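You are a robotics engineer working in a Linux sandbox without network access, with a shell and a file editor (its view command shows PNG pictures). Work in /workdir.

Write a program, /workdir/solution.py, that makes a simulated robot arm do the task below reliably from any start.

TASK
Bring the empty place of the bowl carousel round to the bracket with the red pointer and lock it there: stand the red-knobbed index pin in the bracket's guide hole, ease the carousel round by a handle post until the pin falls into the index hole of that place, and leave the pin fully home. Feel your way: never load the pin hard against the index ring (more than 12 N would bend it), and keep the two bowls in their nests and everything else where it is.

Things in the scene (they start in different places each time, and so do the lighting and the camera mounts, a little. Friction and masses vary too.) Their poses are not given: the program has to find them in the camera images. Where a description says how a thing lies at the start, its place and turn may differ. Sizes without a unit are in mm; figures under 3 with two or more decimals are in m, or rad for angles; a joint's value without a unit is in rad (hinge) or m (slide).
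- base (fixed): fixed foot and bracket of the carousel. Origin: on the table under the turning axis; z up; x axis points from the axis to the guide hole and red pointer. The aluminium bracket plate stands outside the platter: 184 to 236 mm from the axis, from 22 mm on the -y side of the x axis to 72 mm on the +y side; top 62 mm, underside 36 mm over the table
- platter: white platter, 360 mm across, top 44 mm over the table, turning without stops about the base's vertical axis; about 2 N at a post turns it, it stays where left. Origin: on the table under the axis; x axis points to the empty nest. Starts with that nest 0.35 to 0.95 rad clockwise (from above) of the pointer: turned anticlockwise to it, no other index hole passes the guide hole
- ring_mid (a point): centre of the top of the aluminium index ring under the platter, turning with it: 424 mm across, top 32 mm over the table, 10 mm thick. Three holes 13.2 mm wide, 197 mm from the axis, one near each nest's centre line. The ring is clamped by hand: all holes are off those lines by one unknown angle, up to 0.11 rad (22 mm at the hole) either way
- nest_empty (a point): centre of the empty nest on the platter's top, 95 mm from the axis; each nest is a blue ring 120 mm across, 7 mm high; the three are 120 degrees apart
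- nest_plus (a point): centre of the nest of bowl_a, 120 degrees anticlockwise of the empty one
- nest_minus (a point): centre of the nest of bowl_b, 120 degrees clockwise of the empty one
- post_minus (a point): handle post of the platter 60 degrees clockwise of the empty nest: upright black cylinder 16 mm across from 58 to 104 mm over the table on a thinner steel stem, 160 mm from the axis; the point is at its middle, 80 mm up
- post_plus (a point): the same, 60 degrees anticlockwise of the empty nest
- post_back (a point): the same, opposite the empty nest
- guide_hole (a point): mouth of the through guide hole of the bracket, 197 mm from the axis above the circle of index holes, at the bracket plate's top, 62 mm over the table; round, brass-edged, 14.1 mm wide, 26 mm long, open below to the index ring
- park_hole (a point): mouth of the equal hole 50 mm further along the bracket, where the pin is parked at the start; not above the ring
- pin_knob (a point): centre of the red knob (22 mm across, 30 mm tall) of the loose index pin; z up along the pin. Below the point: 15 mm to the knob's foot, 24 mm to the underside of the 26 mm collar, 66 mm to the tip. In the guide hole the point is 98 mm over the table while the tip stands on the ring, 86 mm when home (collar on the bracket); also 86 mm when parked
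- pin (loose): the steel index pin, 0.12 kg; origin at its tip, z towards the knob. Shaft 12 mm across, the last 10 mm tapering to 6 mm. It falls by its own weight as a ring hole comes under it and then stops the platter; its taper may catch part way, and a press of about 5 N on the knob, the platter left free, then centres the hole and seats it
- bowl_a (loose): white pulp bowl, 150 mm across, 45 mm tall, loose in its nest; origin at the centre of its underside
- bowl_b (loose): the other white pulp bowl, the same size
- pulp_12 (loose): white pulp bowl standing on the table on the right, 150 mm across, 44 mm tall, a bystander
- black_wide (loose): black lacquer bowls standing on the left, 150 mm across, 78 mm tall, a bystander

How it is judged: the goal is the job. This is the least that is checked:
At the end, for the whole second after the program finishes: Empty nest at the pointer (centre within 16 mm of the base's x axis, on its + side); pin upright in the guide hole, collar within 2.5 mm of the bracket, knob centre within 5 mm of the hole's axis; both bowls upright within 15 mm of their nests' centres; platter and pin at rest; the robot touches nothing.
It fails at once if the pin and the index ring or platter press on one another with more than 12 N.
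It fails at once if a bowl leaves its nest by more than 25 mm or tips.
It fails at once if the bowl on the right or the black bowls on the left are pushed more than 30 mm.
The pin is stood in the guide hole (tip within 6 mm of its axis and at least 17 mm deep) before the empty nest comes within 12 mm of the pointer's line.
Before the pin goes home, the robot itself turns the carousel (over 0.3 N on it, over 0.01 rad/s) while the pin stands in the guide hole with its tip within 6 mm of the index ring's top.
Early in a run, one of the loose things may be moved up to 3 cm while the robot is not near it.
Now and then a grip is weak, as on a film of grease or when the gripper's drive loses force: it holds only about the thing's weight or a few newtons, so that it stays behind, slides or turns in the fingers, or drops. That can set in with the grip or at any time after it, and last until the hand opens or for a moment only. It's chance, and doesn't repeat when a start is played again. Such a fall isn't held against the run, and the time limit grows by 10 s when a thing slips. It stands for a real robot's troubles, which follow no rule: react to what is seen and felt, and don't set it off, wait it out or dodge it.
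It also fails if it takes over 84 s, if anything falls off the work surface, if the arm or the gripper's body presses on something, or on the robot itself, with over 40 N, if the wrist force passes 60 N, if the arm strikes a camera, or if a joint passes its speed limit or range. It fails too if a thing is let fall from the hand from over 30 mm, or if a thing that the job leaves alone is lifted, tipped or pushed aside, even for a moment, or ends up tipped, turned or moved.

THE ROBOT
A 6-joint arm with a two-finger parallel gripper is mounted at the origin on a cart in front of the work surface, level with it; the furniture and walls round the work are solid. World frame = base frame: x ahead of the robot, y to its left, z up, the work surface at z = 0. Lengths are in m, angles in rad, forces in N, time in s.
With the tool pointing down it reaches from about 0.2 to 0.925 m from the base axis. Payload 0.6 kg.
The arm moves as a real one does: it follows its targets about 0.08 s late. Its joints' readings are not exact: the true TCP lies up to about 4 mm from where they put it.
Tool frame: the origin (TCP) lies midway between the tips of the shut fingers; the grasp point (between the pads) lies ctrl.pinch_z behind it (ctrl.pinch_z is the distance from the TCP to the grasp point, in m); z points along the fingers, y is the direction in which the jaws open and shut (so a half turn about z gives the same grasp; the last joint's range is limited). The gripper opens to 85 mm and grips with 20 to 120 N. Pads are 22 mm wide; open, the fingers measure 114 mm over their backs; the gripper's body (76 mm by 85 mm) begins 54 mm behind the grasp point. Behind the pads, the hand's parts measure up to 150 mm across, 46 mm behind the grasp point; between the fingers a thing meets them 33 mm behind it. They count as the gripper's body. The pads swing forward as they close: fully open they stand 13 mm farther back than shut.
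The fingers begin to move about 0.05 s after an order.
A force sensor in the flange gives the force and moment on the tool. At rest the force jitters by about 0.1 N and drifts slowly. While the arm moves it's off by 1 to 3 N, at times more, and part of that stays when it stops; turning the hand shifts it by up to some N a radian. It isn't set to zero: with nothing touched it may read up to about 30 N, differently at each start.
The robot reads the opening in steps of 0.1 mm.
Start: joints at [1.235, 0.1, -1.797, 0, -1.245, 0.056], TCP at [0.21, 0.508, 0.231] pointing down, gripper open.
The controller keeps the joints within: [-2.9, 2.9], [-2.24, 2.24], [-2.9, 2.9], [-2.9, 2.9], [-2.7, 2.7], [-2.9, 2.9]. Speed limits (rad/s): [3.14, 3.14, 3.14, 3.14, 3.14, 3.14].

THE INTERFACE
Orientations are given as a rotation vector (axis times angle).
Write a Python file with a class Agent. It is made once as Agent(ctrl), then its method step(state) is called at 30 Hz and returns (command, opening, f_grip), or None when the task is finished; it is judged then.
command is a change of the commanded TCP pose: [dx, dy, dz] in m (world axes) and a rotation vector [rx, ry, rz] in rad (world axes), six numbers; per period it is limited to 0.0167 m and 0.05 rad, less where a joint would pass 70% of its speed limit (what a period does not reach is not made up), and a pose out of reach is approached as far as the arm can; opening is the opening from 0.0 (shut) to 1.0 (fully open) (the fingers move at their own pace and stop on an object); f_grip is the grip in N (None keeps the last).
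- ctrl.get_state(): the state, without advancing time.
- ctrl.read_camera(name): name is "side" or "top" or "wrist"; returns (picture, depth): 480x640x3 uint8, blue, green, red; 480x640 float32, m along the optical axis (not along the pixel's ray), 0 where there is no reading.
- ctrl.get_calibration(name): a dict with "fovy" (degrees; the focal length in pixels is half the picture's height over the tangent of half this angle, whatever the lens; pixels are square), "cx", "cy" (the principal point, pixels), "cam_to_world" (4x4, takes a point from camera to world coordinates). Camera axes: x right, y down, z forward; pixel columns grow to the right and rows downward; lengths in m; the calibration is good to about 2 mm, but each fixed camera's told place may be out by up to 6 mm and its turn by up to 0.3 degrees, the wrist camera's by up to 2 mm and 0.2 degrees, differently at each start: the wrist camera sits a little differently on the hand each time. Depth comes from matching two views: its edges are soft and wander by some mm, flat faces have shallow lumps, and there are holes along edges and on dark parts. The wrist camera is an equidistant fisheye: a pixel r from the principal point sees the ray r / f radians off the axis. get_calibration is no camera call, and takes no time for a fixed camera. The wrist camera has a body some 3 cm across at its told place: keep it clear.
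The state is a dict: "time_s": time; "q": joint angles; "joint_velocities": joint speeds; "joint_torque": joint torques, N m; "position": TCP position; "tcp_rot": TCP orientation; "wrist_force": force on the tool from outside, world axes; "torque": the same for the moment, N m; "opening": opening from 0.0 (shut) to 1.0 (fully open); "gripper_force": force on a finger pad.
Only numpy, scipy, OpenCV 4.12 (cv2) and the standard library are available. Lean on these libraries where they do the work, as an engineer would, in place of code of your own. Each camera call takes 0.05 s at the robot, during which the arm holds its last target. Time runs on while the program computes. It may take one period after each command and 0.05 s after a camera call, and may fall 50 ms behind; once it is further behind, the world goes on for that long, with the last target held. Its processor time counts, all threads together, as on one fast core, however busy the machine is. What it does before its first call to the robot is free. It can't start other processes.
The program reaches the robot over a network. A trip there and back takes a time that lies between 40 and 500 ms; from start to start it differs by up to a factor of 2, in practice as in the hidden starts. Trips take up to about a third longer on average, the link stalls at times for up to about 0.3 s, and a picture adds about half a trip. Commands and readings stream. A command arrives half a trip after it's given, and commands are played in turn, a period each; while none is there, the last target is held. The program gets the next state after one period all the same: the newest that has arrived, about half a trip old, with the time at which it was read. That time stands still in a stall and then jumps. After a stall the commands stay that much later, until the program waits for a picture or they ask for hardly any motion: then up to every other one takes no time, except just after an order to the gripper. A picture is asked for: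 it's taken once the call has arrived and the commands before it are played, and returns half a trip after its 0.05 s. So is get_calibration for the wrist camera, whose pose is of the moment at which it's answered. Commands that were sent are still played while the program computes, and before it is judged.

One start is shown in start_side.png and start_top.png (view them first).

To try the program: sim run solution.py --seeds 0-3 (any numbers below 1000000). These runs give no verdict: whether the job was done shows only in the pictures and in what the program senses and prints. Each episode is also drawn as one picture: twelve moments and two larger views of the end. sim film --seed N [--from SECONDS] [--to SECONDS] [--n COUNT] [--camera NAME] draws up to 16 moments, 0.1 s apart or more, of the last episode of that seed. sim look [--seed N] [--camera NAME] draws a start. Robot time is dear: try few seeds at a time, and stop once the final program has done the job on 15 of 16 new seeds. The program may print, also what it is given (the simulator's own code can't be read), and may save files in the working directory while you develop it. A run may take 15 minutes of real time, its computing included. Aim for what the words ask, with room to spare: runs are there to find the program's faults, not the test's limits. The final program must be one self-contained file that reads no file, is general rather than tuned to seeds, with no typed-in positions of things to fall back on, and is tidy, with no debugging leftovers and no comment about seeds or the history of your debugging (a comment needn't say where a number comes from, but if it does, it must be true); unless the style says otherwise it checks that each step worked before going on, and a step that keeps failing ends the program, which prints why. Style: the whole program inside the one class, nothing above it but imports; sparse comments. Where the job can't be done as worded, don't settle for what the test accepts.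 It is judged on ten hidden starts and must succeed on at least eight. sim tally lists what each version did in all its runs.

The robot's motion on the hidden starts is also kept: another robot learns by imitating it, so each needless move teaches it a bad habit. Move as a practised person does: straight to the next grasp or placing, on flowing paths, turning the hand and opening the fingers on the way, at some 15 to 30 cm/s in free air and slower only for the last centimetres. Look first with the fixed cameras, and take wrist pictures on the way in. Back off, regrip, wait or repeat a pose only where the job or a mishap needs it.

View /workdir/start_side.png

View /workdir/start_top.png

```bash
cd /workdir; ls -la; sim --help; sim run --help; sim look --help; sim film --help; nproc; python3 -V
```

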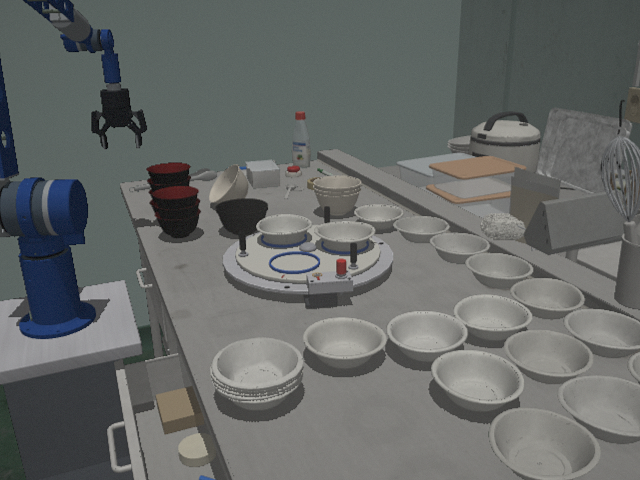

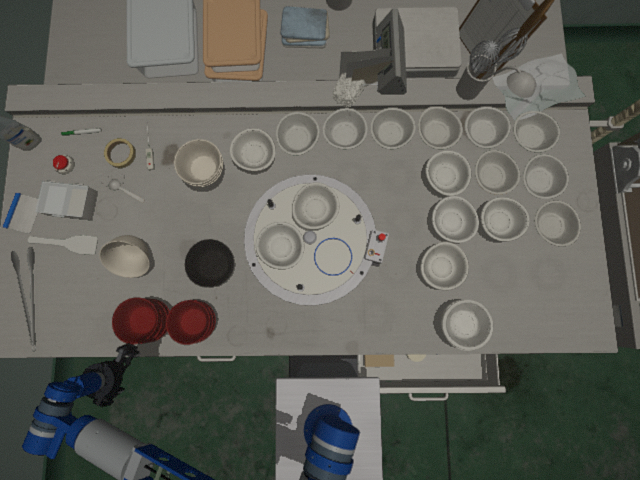

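```text
total 932
drwxr-xr-x  3 agent agent   4096 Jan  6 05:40 .
drwxr-xr-x 23 root  root    4096 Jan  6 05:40 ..
drwxr-xr-x  2 agent agent   4096 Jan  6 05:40 pics
-rw-r--r--  1 agent agent 458295 Jan  1  1970 start_side.png
-rw-r--r--  1 agent agent 480216 Jan  1  1970 start_top.png
usage: sim [-h] {run,look,film,tally} ...

positional arguments:
  {run,look,film,tally}

options:
  -h, --help            show this help message and exit
usage: sim run [-h] [--seeds SEEDS] [--film] program

positional arguments:
  program

options:
  -h, --help     show this help message and exit
  --seeds SEEDS
  --film
usage: sim look [-h] [--seed SEED] [--camera CAMERA]

options:
  -h, --help       show this help message and exit
  --seed SEED
  --camera CAMERA
usage: sim film [-h] [--seed SEED] [--from START] [--to STOP] [--n N]
                [--camera CAMERA]

options:
  -h, --help       show this help message and exit
  --seed SEED
  --from START
  --to STOP
  --n N
  --camera CAMERA
4
Python 3.13.15
```

```bash
cd /workdir; mkdir -p data; cat > probe.py <<'E'
import numpy as np, pickle, time, os
class Agent:
    def __init__(s, ctrl):
        s.c=ctrl
        d={}
        st=ctrl.get_state(); print(st, ctrl.pinch_z)
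        for n in ['top','side','wrist']:
            d[n]=ctrl.read_camera(n); d[n+'_cal']=ctrl.get_calibration(n)
            print(n,d[n+'_cal'], ctrl.get_state()['time_s'])
        d['st']=st
        pickle.dump(d,open('/workdir/data/p_%d.pkl'%int(abs(st['wrist_force'][0])*1e4),'wb'))
        print(int(abs(st['wrist_force'][0])*1e4))
    def step(s,st):
        return None
E
sim run probe.py --seeds 0-3; ls data pics; python3 -c "import matplotlib"
```

```text
seed 0: ran (1.77 s)
  peaks (forces smoothed over 0.04 s; joint_speed as a share of its limit): {'wrist_N': 0.02, 'joint_speed': 0.0}
  printed:
    {'time_s': 0.0, 'q': array([ 1.23539868e+00,  9.98132922e-02, -1.79843069e+00,  6.26710829e-05,
           -1.24474640e+00,  5.63964264e-02]), 'joint_velocities': array([ 7.25028350e-04, -6.72352440e-04, -1.96639690e-03, -9.09196404e-04,
           -8.30447871e-04,  5.48950571e-05]), 'joint_torque': array([ 3.39334312e-03, -1.90237001e+01,  1.40226580e+01, -4.49991753e-01,
            2.55302110e-02,  1.69605651e-03]), 'position': array([0.20976506, 0.50772436, 0.23063306]), 'tcp_rot': array([ 2.61070597e+00,  1.74608927e+00, -1.80894780e-03]), 'wrist_force': array([  5.41911563,  10.21570301, -17.0985542 ]), 'torque': array([ 0.24415158, -0.31526744, -0.11049125]), 'gripper_force': 0.0, 'opening': 1.000327868852459} 0.0187
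    top {'fovy': 58.257344508537805, 'cx': 318.2811403121696, 'cy': 235.27564780267662, 'cam_to_world': array([[ 0.0026027 , -0.98534818,  0.17053502,  0.37150985],
           [-0.99999408, -0.00294855, -0.00177479,  0.04021873],
           [ 0.00225162, -0.17052939, -0.98535002,  1.3748937 ],
           [ 0.        ,  0.        ,  0.        ,  1.        ]])} 0.1
    side {'fovy': 43.773779761705455, 'cx': 314.7207377364003, 'cy': 239.80884611259467, 'cam_to_world': array([[ 0.93087552, -0.14454158,  0.33552718,  0.09603568],
           [-0.36467156, -0.31223528,  0.87722505, -1.24941859],
           [-0.02203208, -0.93894455, -0.34336238,  0.57504787],
           [ 0.        ,  0.        ,  0.        ,  1.        ]])} 0.2417
    wrist {'fovy': 65.70646984690485, 'cx': 322.1371592858984, 'cy': 235.03484061215323, 'cam_to_world': array([[ 9.24318108e-01, -3.60580508e-01, -1.24970923e-01,
             2.45065239e-01],
           [-3.81622477e-01, -8.72865767e-01, -3.04088207e-01,
             5.84225517e-01],
           [ 5.65439190e-04,  3.28765949e-01, -9.44411262e-01,
             3.73432786e-01],
           [ 0.00000000e+00,  0.00000000e+00,  0.00000000e+00,
             1.00000000e+00]])} 0.4417
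    54191
seed 1: ran (1.75 s)
  peaks (forces smoothed over 0.04 s; joint_speed as a share of its limit): {'wrist_N': 0.02, 'joint_speed': 0.0}
  printed:
    {'time_s': 0.0, 'q': array([ 1.23540028e+00,  9.98147545e-02, -1.79843292e+00,  6.10828702e-05,
           -1.24474595e+00,  5.64006468e-02]), 'joint_velocities': array([-3.21840011e-04,  6.56167434e-05, -1.74311793e-03, -3.42147753e-04,
            2.08266000e-03,  1.37580252e-03]), 'joint_torque': array([ 4.31333117e-03, -1.90292632e+01,  1.40247578e+01, -4.49361718e-01,
            3.02182653e-02,  3.94977561e-03]), 'position': array([0.20976438, 0.50772367, 0.2306312 ]), 'tcp_rot': array([ 2.61070520e+00,  1.74608475e+00, -1.81157948e-03]), 'wrist_force': array([ 1.46607731, -9.881409  , -4.41293772]), 'torque': array([-0.10299006,  0.04150434, -0.12004612]), 'gripper_force': 0.0, 'opening': 1.000327868852459} 0.0187
    top {'fovy': 58.257344508537805, 'cx': 318.2811403121696, 'cy': 235.27564780267662, 'cam_to_world': array([[-0.01911687, -0.98905827,  0.14628152,  0.37128608],
           [-0.99980976,  0.01834461, -0.00662653,  0.02952814],
           [ 0.00387055, -0.14638037, -0.98922081,  1.37040995],
           [ 0.        ,  0.        ,  0.        ,  1.        ]])} 0.1
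    side {'fovy': 43.773779761705455, 'cx': 314.7207377364003, 'cy': 239.80884611259467, 'cam_to_world': array([[ 0.93527486, -0.14056856,  0.32480981,  0.11361798],
           [-0.35377947, -0.3452542 ,  0.86927534, -1.24442698],
           [-0.01005084, -0.92792242, -0.37263785,  0.59825043],
           [ 0.        ,  0.        ,  0.        ,  1.        ]])} 0.2417
    wrist {'fovy': 65.70646984690485, 'cx': 322.1371592858984, 'cy': 235.03484061215323, 'cam_to_world': array([[ 9.24317999e-01, -3.60580814e-01, -1.24970850e-01,
             2.45065860e-01],
           [-3.81622742e-01, -8.72865797e-01, -3.04087789e-01,
             5.84225221e-01],
           [ 5.65442105e-04,  3.28765535e-01, -9.44411406e-01,
             3.73432245e-01],
           [ 0.00000000e+00,  0.00000000e+00,  0.00000000e+00,
             1.00000000e+00]])} 0.425
    14660
seed 2: ran (1.84 s)
  peaks (forces smoothed over 0.04 s; joint_speed as a share of its limit): {'wrist_N': 0.02, 'joint_speed': 0.0}
  printed:
    {'time_s': 0.0, 'q': array([ 1.23540243e+00,  9.98148091e-02, -1.79843189e+00,  6.25222919e-05,
           -1.24474769e+00,  5.64019268e-02]), 'joint_velocities': array([-0.00051062, -0.00087956,  0.00051231,  0.00026706,  0.00134913,
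           -0.00105825]), 'joint_torque': array([ 3.40858368e-03, -1.90330028e+01,  1.40224922e+01, -4.50076327e-01,
            2.59151631e-02, -3.05689374e-03]), 'position': array([0.20976288, 0.5077242 , 0.23063163]), 'tcp_rot': array([ 2.61070536e+00,  1.74608563e+00, -1.81382488e-03]), 'wrist_force': array([ -0.40695988,  -3.64828696, -14.71143515]), 'torque': array([ 0.13420856,  0.19713515, -0.05192917]), 'gripper_force': 0.0, 'opening': 1.000327868852459} 0.0187
    top {'fovy': 58.257344508537805, 'cx': 318.2811403121696, 'cy': 235.27564780267662, 'cam_to_world': array([[-0.02907522, -0.98567183,  0.16614956,  0.357558  ],
           [-0.99954766,  0.02994831,  0.00275132,  0.02200357],
           [-0.0076878 , -0.16599441, -0.98609673,  1.39927892],
           [ 0.        ,  0.        ,  0.        ,  1.        ]])} 0.2083
    side {'fovy': 43.773779761705455, 'cx': 314.7207377364003, 'cy': 239.80884611259467, 'cam_to_world': array([[ 0.93558697, -0.13510382,  0.32622689,  0.11869705],
           [-0.35268335, -0.31288897,  0.88188148, -1.24947964],
           [-0.01707276, -0.94013161, -0.34038371,  0.59333751],
           [ 0.        ,  0.        ,  0.        ,  1.        ]])} 0.3417
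    wrist {'fovy': 65.70646984690485, 'cx': 322.1371592858984, 'cy': 235.03484061215323, 'cam_to_world': array([[ 9.24318080e-01, -3.60580523e-01, -1.24971094e-01,
             2.45067805e-01],
           [-3.81622547e-01, -8.72865810e-01, -3.04087996e-01,
             5.84225266e-01],
           [ 5.65213646e-04,  3.28765819e-01, -9.44411307e-01,
             3.73431940e-01],
           [ 0.00000000e+00,  0.00000000e+00,  0.00000000e+00,
             1.00000000e+00]])} 0.5167
    4069
seed 3: ran (1.8 s)
  peaks (forces smoothed over 0.04 s; joint_speed as a share of its limit): {'wrist_N': 0.02, 'joint_speed': 0.0}
  printed:
    {'time_s': 0.0, 'q': array([ 1.23540088e+00,  9.98145220e-02, -1.79843349e+00,  6.23409669e-05,
           -1.24474381e+00,  5.63998060e-02]), 'joint_velocities': array([-0.00075993,  0.00055514, -0.00028471,  0.00056841,  0.00013277,
           -0.00070275]), 'joint_torque': array([-1.42195799e-04, -1.90392858e+01,  1.40215365e+01, -4.45316729e-01,
            2.79171242e-02, -6.09311714e-04]), 'position': array([0.20976385, 0.50772426, 0.23063099]), 'tcp_rot': array([ 2.61070599e+00,  1.74608724e+00, -1.81043410e-03]), 'wrist_force': array([4.86518701, 0.08426095, 0.65713707]), 'torque': array([ 0.00197923, -0.06447108, -0.03047976]), 'gripper_force': 0.0, 'opening': 1.000327868852459} 0.0187
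    top {'fovy': 58.257344508537805, 'cx': 318.2811403121696, 'cy': 235.27564780267662, 'cam_to_world': array([[-0.01236815, -0.98808311,  0.1534236 ,  0.37280831],
           [-0.99991266,  0.01293643,  0.00270618,  0.02157745],
           [-0.00465869, -0.15337673, -0.98815681,  1.39419583],
           [ 0.        ,  0.        ,  0.        ,  1.        ]])} 0.1167
    side {'fovy': 43.773779761705455, 'cx': 314.7207377364003, 'cy': 239.80884611259467, 'cam_to_world': array([[ 0.93614893, -0.10054703,  0.33692056,  0.09564966],
           [-0.35045489, -0.34423163,  0.87102581, -1.25193636],
           [ 0.02839966, -0.93348534, -0.35748927,  0.59003402],
           [ 0.        ,  0.        ,  0.        ,  1.        ]])} 0.275
    wrist {'fovy': 65.70646984690485, 'cx': 322.1371592858984, 'cy': 235.03484061215323, 'cam_to_world': array([[ 9.24318097e-01, -3.60580512e-01, -1.24970994e-01,
             2.45066005e-01],
           [-3.81622503e-01, -8.72865776e-01, -3.04088149e-01,
             5.84225286e-01],
           [ 5.65356928e-04,  3.28765923e-01, -9.44411271e-01,
             3.73432253e-01],
           [ 0.00000000e+00,  0.00000000e+00,  0.00000000e+00,
             1.00000000e+00]])} 0.475
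    48651
4 run
data:
p_14660.pkl
p_4069.pkl
p_48651.pkl
p_54191.pkl

pics:
Traceback (most recent call last):
  File "<string>", line 1, in <module>
    import matplotlib
ModuleNotFoundError: No module named 'matplotlib'
```

```bash
cd /workdir; cat > v.py <<'E'
import pickle,cv2,numpy as np
fs=['54191','14660','4069','48651']
rows=[];rows2=[]
for f in fs:
    d=pickle.load(open(f'data/p_{f}.pkl','rb'))
    im,dep=d['top']
    c=im[150:330,220:420]; dd=dep[150:330,220:420]
    cal=d['top_cal'];F=240/np.tan(np.radians(cal['fovy']/2))
    v,u=np.mgrid[:480,:640]
    P=np.stack([(u-cal['cx'])/F*dep,(v-cal['cy'])/F*dep,dep],-1)@cal['cam_to_world'][:3,:3].T+cal['cam_to_world'][:3,3]
    z=P[150:330,220:420,2]
    zc=cv2.applyColorMap(np.clip((z+.01)/.13*255,0,255).astype(np.uint8),cv2.COLORMAP_JET); zc[dd==0]=0
    rows.append(cv2.resize(c,None,fx=4,fy=4,interpolation=cv2.INTER_CUBIC)); rows2.append(cv2.resize(zc,None,fx=4,fy=4,interpolation=cv2.INTER_NEAREST))
cv2.imwrite('pics/a.png',np.vstack([np.hstack(rows[:2]),np.hstack(rows[2:])]))
cv2.imwrite('pics/b.png',np.vstack([np.hstack(rows2[:2]),np.hstack(rows2[2:])]))
cv2.imwrite('pics/c.png',np.hstack([d['wrist'][0],cv2.resize(d['side'][0][170:330,200:413],(640,480),interpolation=cv2.INTER_CUBIC)]))
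E
python3 v.py
```

View /workdir/pics/a.png

View /workdir/pics/b.png

View /workdir/pics/c.png

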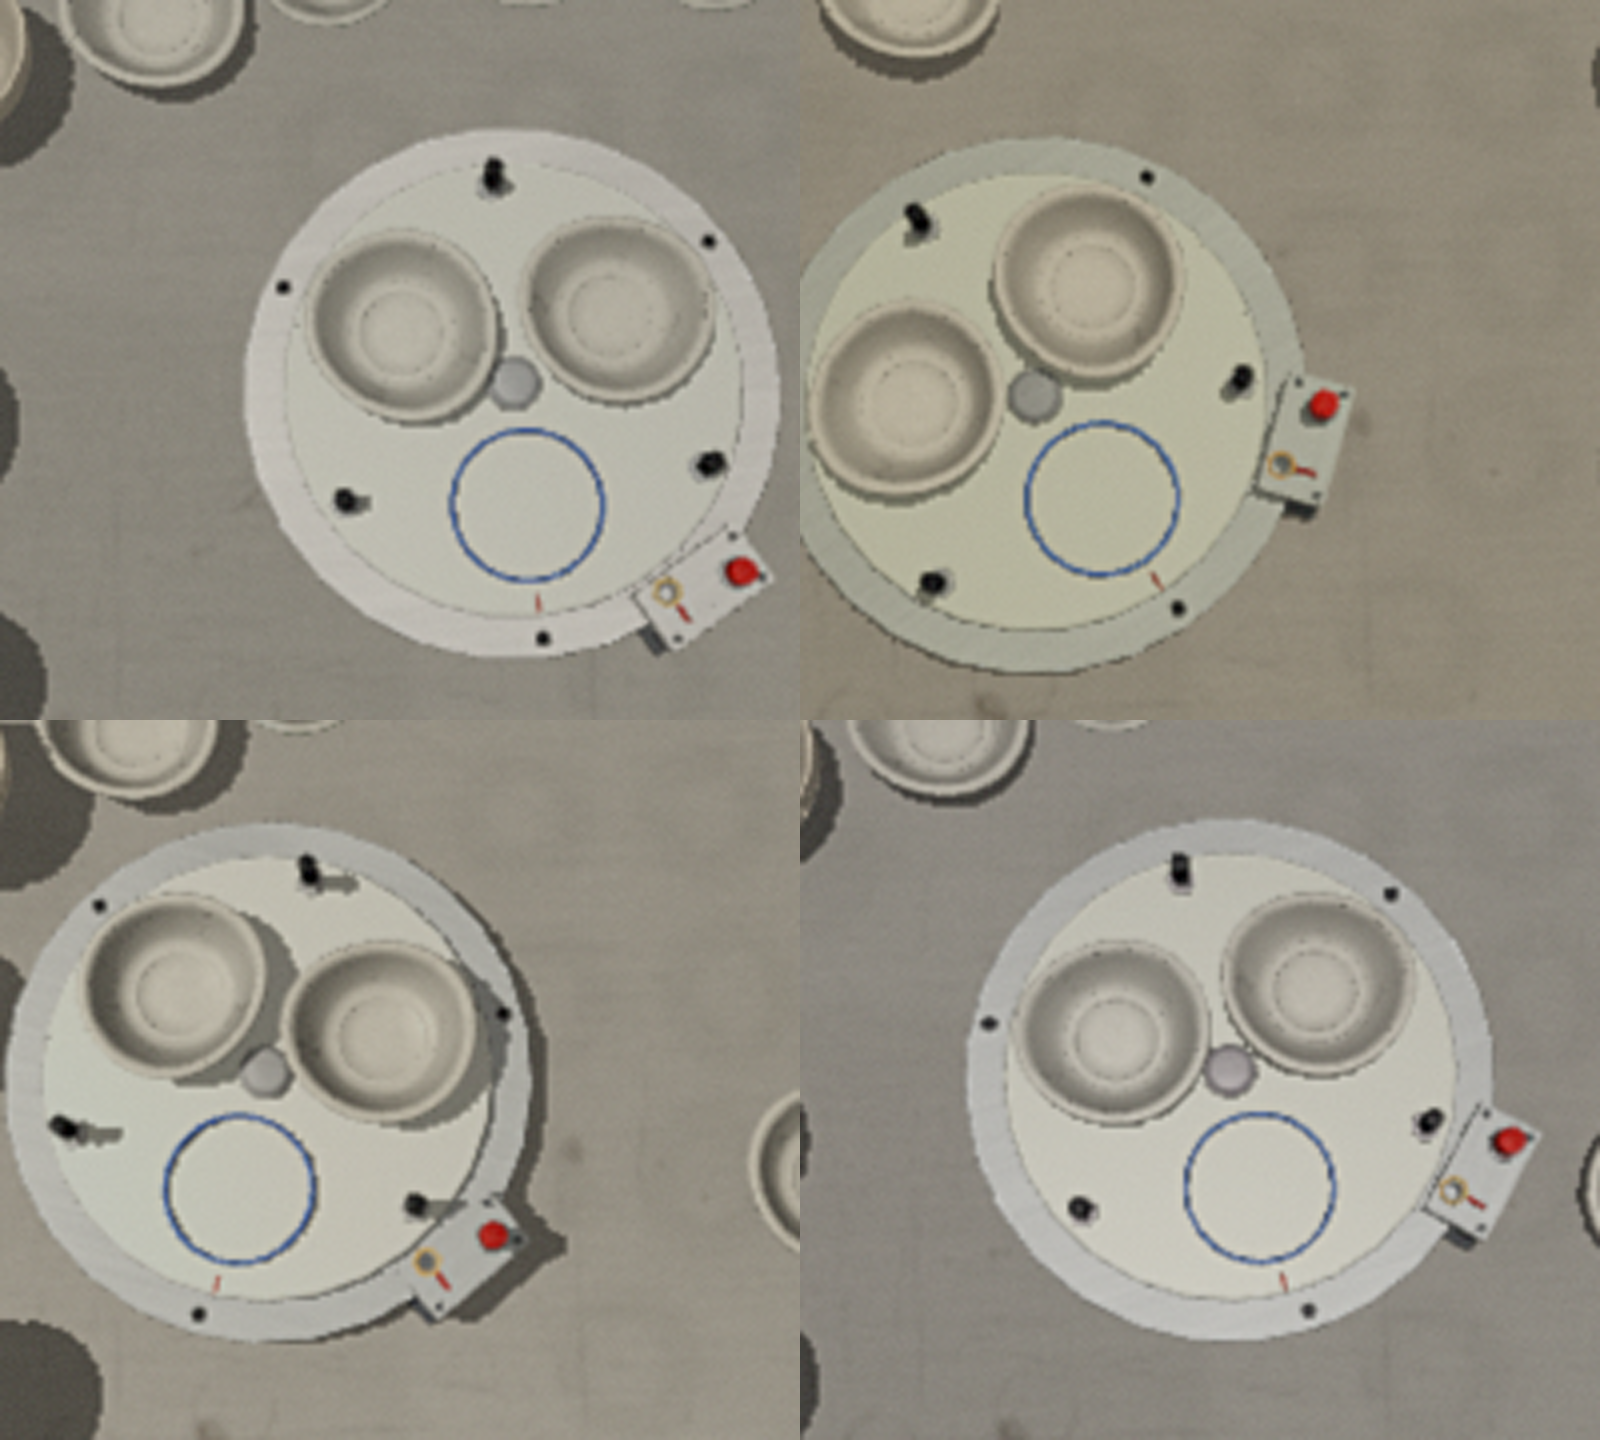

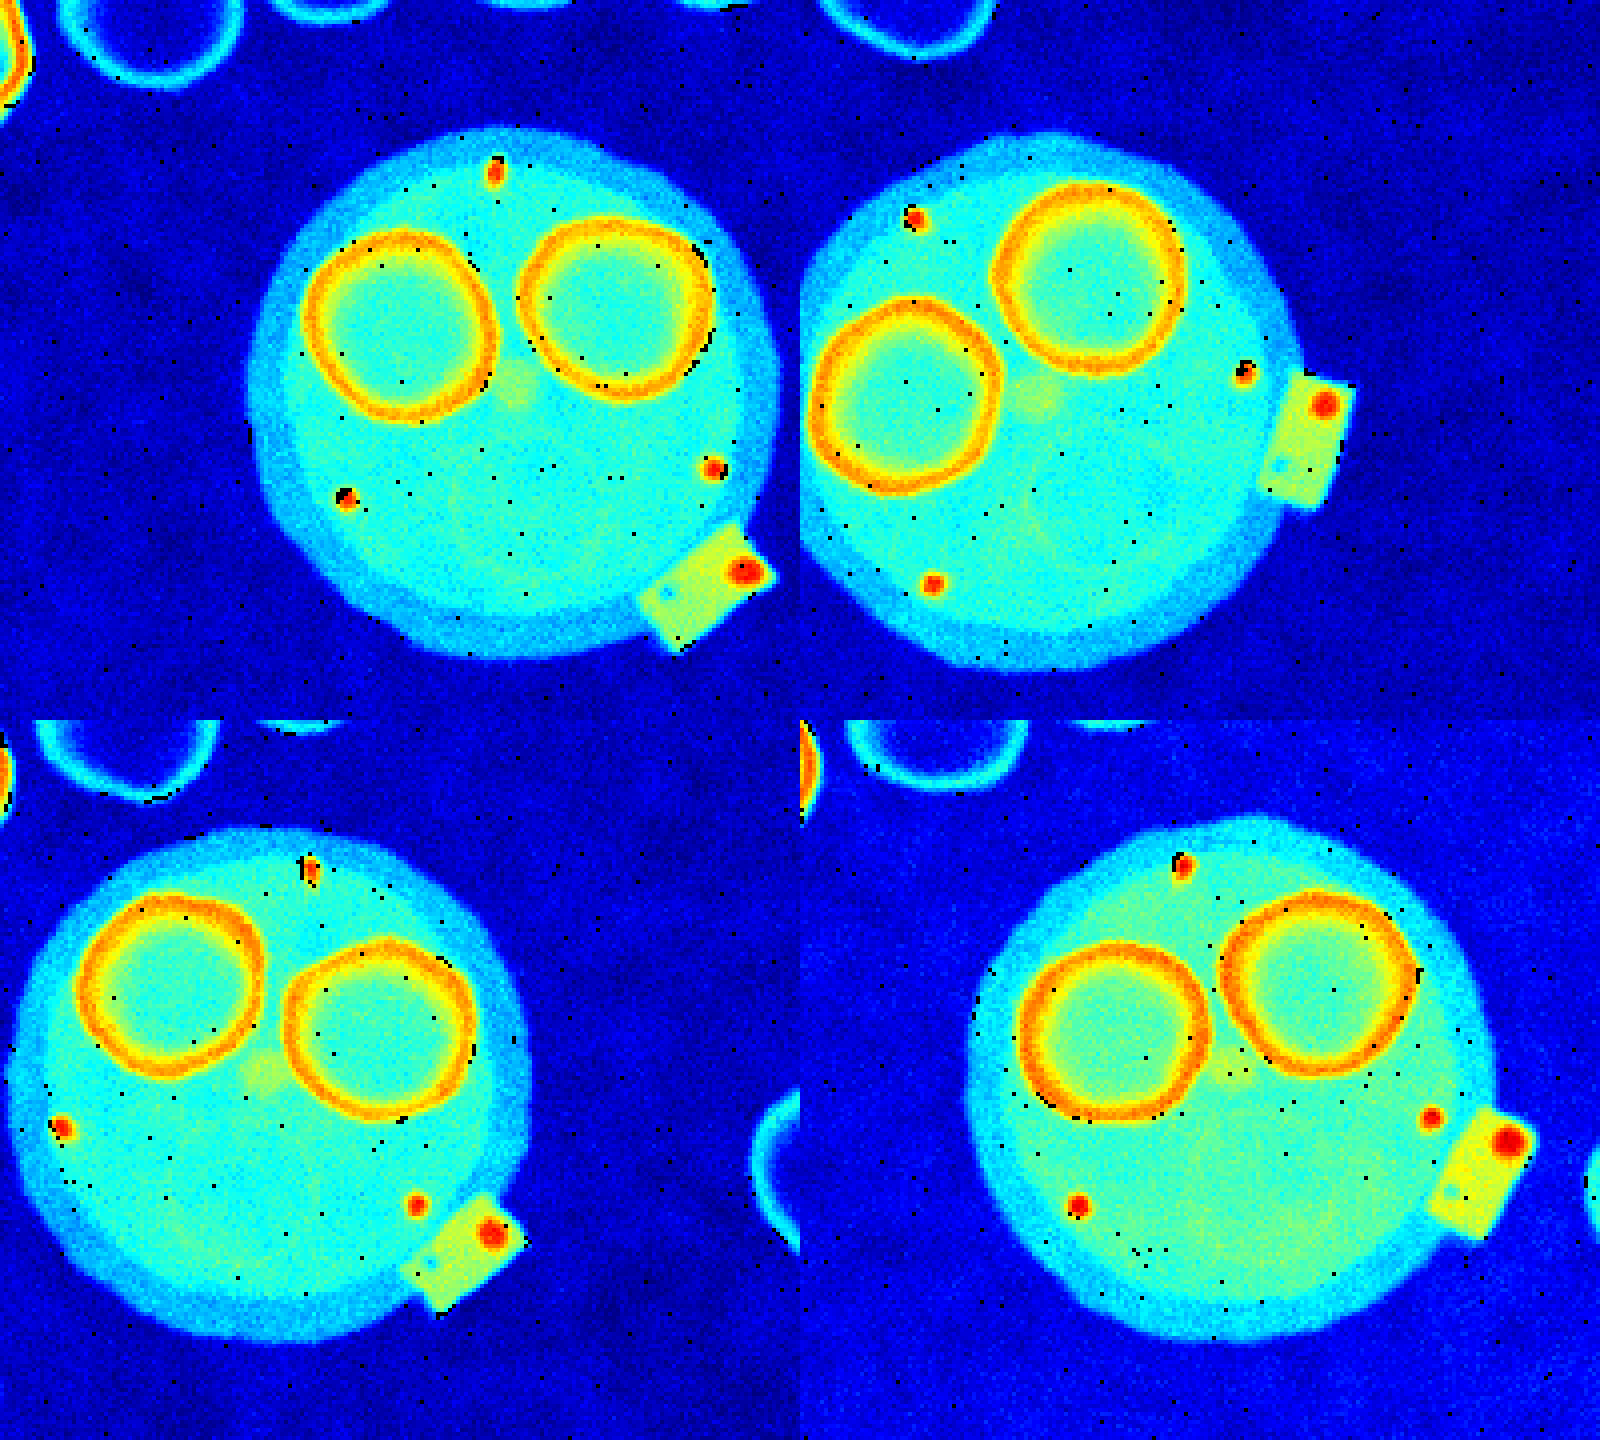

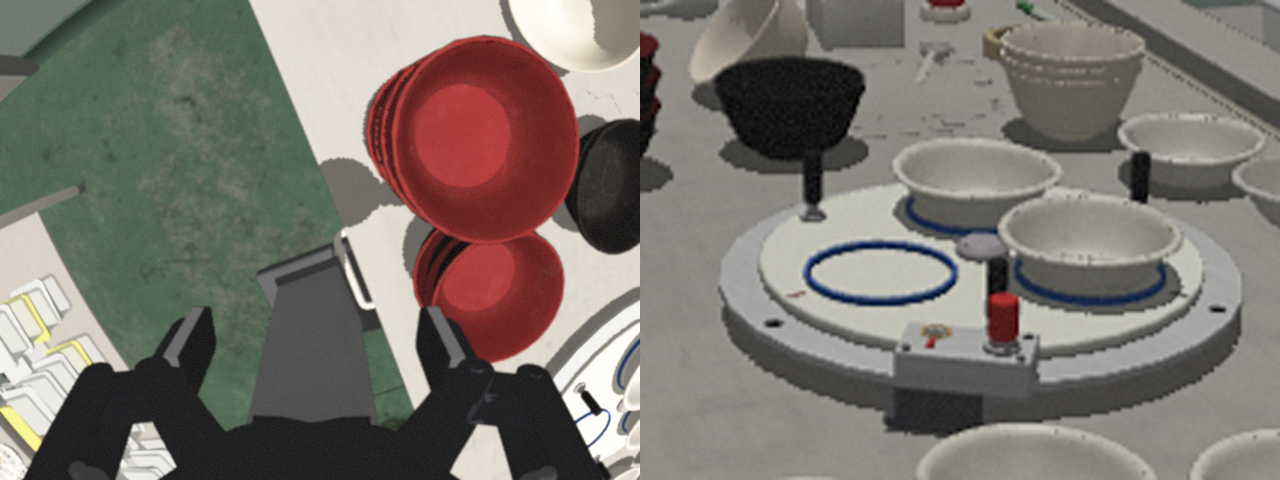

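```bash
cd /workdir; cat > t1.py <<'E'
import pickle,cv2,numpy as np,time
from scipy import ndimage
fs=['54191','14660','4069','48651']
def proj(cal,P):
    T=cal['cam_to_world'];F=240/np.tan(np.radians(cal['fovy']/2))
    c=(P-T[:3,3])@T[:3,:3]
    return np.stack([c[...,0]/c[...,2]*F+cal['cx'],c[...,1]/c[...,2]*F+cal['cy']],-1)
outs=[]
for f in fs:
    d=pickle.load(open(f'data/p_{f}.pkl','rb'))
    im,dep=d['top'];cal=d['top_cal'];F=240/np.tan(np.radians(cal['fovy']/2))
    v,u=np.mgrid[:480,:640]
    P=np.stack([(u-cal['cx'])/F*dep,(v-cal['cy'])/F*dep,dep],-1)@cal['cam_to_world'][:3,:3].T+cal['cam_to_world'][:3,3]
    z=P[...,2]
    print('table',np.median(z[(abs(z)<.015)&(dep>0)]))
    b,g,r=im.astype(float).transpose(2,0,1)
    m=(r>1.8*g)&(r>90)&(z>.07)
    n,l,s,c=cv2.connectedComponentsWithStats(m.astype(np.uint8))
    for i in range(1,n):
        if s[i,4]>8: print(s[i,4],np.median(P[l==i],0),im[l==i].mean(0))
    blue=(b-r>25)&(abs(z-.047)<.012)&(P[...,0]>.3)&(abs(P[...,1])<.4)
    print('blue',blue.sum(),P[blue].mean(0),im[blue].mean(0))
    print(d['st']['tcp_rot'])
    from scipy.spatial.transform import Rotation as R
    Rt=R.from_rotvec(d['st']['tcp_rot']).as_matrix();T=d['wrist_cal']['cam_to_world']
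    print(Rt.round(3),Rt.T@(T[:3,3]-d['st']['position']),(Rt.T@T[:3,:3]).round(4))
    wd=d['wrist'][1]; print(wd[wd>0].min(), wd[340,185:215:3])
E
python3 t1.py
```

```text
table -0.0008498864323378541
39 [ 0.42100864 -0.21777478  0.09682866] [ 27.30769231  33.23076923 160.1025641 ]
683 [0.34146596 0.53585165 0.1160489 ] [ 28.51683748  31.06295754 111.82430454]
95 [0.35600232 0.35277535 0.11837049] [25.67368421 27.78947368 99.93684211]
22 [0.37150985 0.24161913 0.74536751] [29.90909091 33.27272727 99.        ]
577 [0.33228841 0.40068709 0.07808763] [ 31.71923744  34.91854419 117.18024263]
29 [0.31380676 0.46128418 0.11866211] [ 31.48275862  35.06896552 104.17241379]
12 [0.28596128 0.51216086 0.16012515] [26.5        29.25       94.83333333]
16 [0.2687772  0.39991618 0.10555476] [33.6875 36.25   99.625 ]
blue 153 [ 0.47454066 -0.06215053  0.04613528] [145.36601307 111.67973856  94.37908497]
[ 2.61070597e+00  1.74608927e+00 -1.80894780e-03]
[[ 0.382  0.924 -0.001]
 [ 0.924 -0.382 -0.001]
 [-0.001  0.    -1.   ]] [ 0.08398382  0.00341467 -0.14291728] [[ 3.000e-04 -9.449e-01 -3.274e-01]
 [ 1.000e+00  1.000e-04  6.000e-04]
 [-5.000e-04 -3.274e-01  9.449e-01]]
0.054811884 [0.12083163 0.12071575 0.12118474 0.122359   0.12437612 0.12807848
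 0.1328767  0.13587151 0.13848463 0.1428476 ]
table -0.0006228214442102198
38 [ 0.51220992 -0.07500106  0.09498719] [ 29.60526316  38.26315789 166.84210526]
21 [0.38924761 0.52890288 0.15001657] [26.47619048 31.52380952 98.04761905]
9 [0.37128608 0.02952814 1.37040995] [ 28.          33.66666667 100.33333333]
27 [0.38096496 0.38644081 0.11836175] [ 25.74074074  29.44444444 101.66666667]
9 [0.36843014 0.59642673 0.16173711] [ 30.55555556  37.66666667 102.        ]
649 [0.33008924 0.5461393  0.11734134] [ 24.78890601  28.55469954 109.95069337]
603 [0.32303178 0.40925587 0.0797426 ] [ 26.66666667  31.00995025 111.77777778]
49 [0.35944862 0.44153897 0.12506453] [ 26.42857143  30.73469388 101.04081633]
18 [0.32387075 0.60809362 0.15443665] [ 28.77777778  33.94444444 101.11111111]
10 [0.26999746 0.54079437 0.18087691] [ 31.6  37.3 100.5]
12 [0.25891955 0.41824421 0.09459741] [29.41666667 33.83333333 97.16666667]
blue 140 [0.44697605 0.09402542 0.0460138 ] [141.80714286 109.96428571  89.41428571]
[ 2.61070520e+00  1.74608475e+00 -1.81157948e-03]
[[ 0.382  0.924 -0.001]
 [ 0.924 -0.382 -0.001]
 [-0.001  0.    -1.   ]] [ 0.08398424  0.00341579 -0.14291886] [[ 3.000e-04 -9.449e-01 -3.274e-01]
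 [ 1.000e+00  1.000e-04  6.000e-04]
 [-5.000e-04 -3.274e-01  9.449e-01]]
0.054057304 [0.12158822 0.12049385 0.12465315 0.12820067 0.13067123 0.13432723
 0.13740627 0.14062071 0.14391145 0.15148859]
table -0.00040773015474748764
38 [ 0.44278039 -0.04485818  0.09664515] [ 32.18421053  38.60526316 157.92105263]
634 [0.34029113 0.5325098  0.11666759] [ 29.11829653  32.30126183 121.80599369]
588 [0.33257621 0.3908433  0.07757573] [ 30.09863946  33.52210884 120.19727891]
13 [0.38880865 0.42218333 0.1195016 ] [ 30.46153846  34.92307692 101.76923077]
10 [0.33614079 0.60866724 0.15348375] [ 39.4  45.1 107.9]
blue 152 [0.48907825 0.15098147 0.0465737 ] [146.75       111.96710526  93.99342105]
[ 2.61070536e+00  1.74608563e+00 -1.81382488e-03]
[[ 0.382  0.924 -0.001]
 [ 0.924 -0.382 -0.001]
 [-0.001  0.    -1.   ]] [ 0.08398498  0.00341901 -0.1429182 ] [[ 3.000e-04 -9.449e-01 -3.274e-01]
 [ 1.000e+00  1.000e-04  6.000e-04]
 [-5.000e-04 -3.274e-01  9.449e-01]]
0.05596517 [0.12258478 0.12141498 0.12146894 0.12370935 0.12751792 0.12925367
 0.13430816 0.13751659 0.1411045  0.1437443 ]
table 0.003929197637471682
40 [ 0.51055442 -0.21102458  0.10194939] [ 36.     40.65  155.775]
23 [0.37612489 0.48835206 0.16071131] [26.         27.39130435 98.69565217]
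16 [0.38635638 0.38849149 0.12245338] [26.     27.25   99.9375]
13 [0.36271579 0.34670673 0.12337813] [25.15384615 26.69230769 96.46153846]
595 [0.33361511 0.53246932 0.11800769] [ 28.67226891  30.55966387 111.45042017]
32 [0.32790839 0.45681476 0.11556731] [ 28.34375  30.9375  102.21875]
539 [0.32731735 0.39472248 0.08017065] [ 31.97402597  34.4471243  116.85714286]
12 [0.30684384 0.3398362  0.12108083] [23.25 24.25 95.25]
blue 128 [ 0.48355415 -0.02607614  0.0514816 ] [149.59375   117.9921875 101.5625   ]
[ 2.61070599e+00  1.74608724e+00 -1.81043410e-03]
[[ 0.382  0.924 -0.001]
 [ 0.924 -0.382 -0.001]
 [-0.001  0.    -1.   ]] [ 0.08398425  0.00341651 -0.14291893] [[ 3.000e-04 -9.449e-01 -3.274e-01]
 [ 1.000e+00  1.000e-04  6.000e-04]
 [-5.000e-04 -3.274e-01  9.449e-01]]
0.052594822 [0.11965884 0.1197503  0.12069401 0.123758   0.12753898 0.13026908
 0.13337779 0.13674037 0.         0.        ]
```

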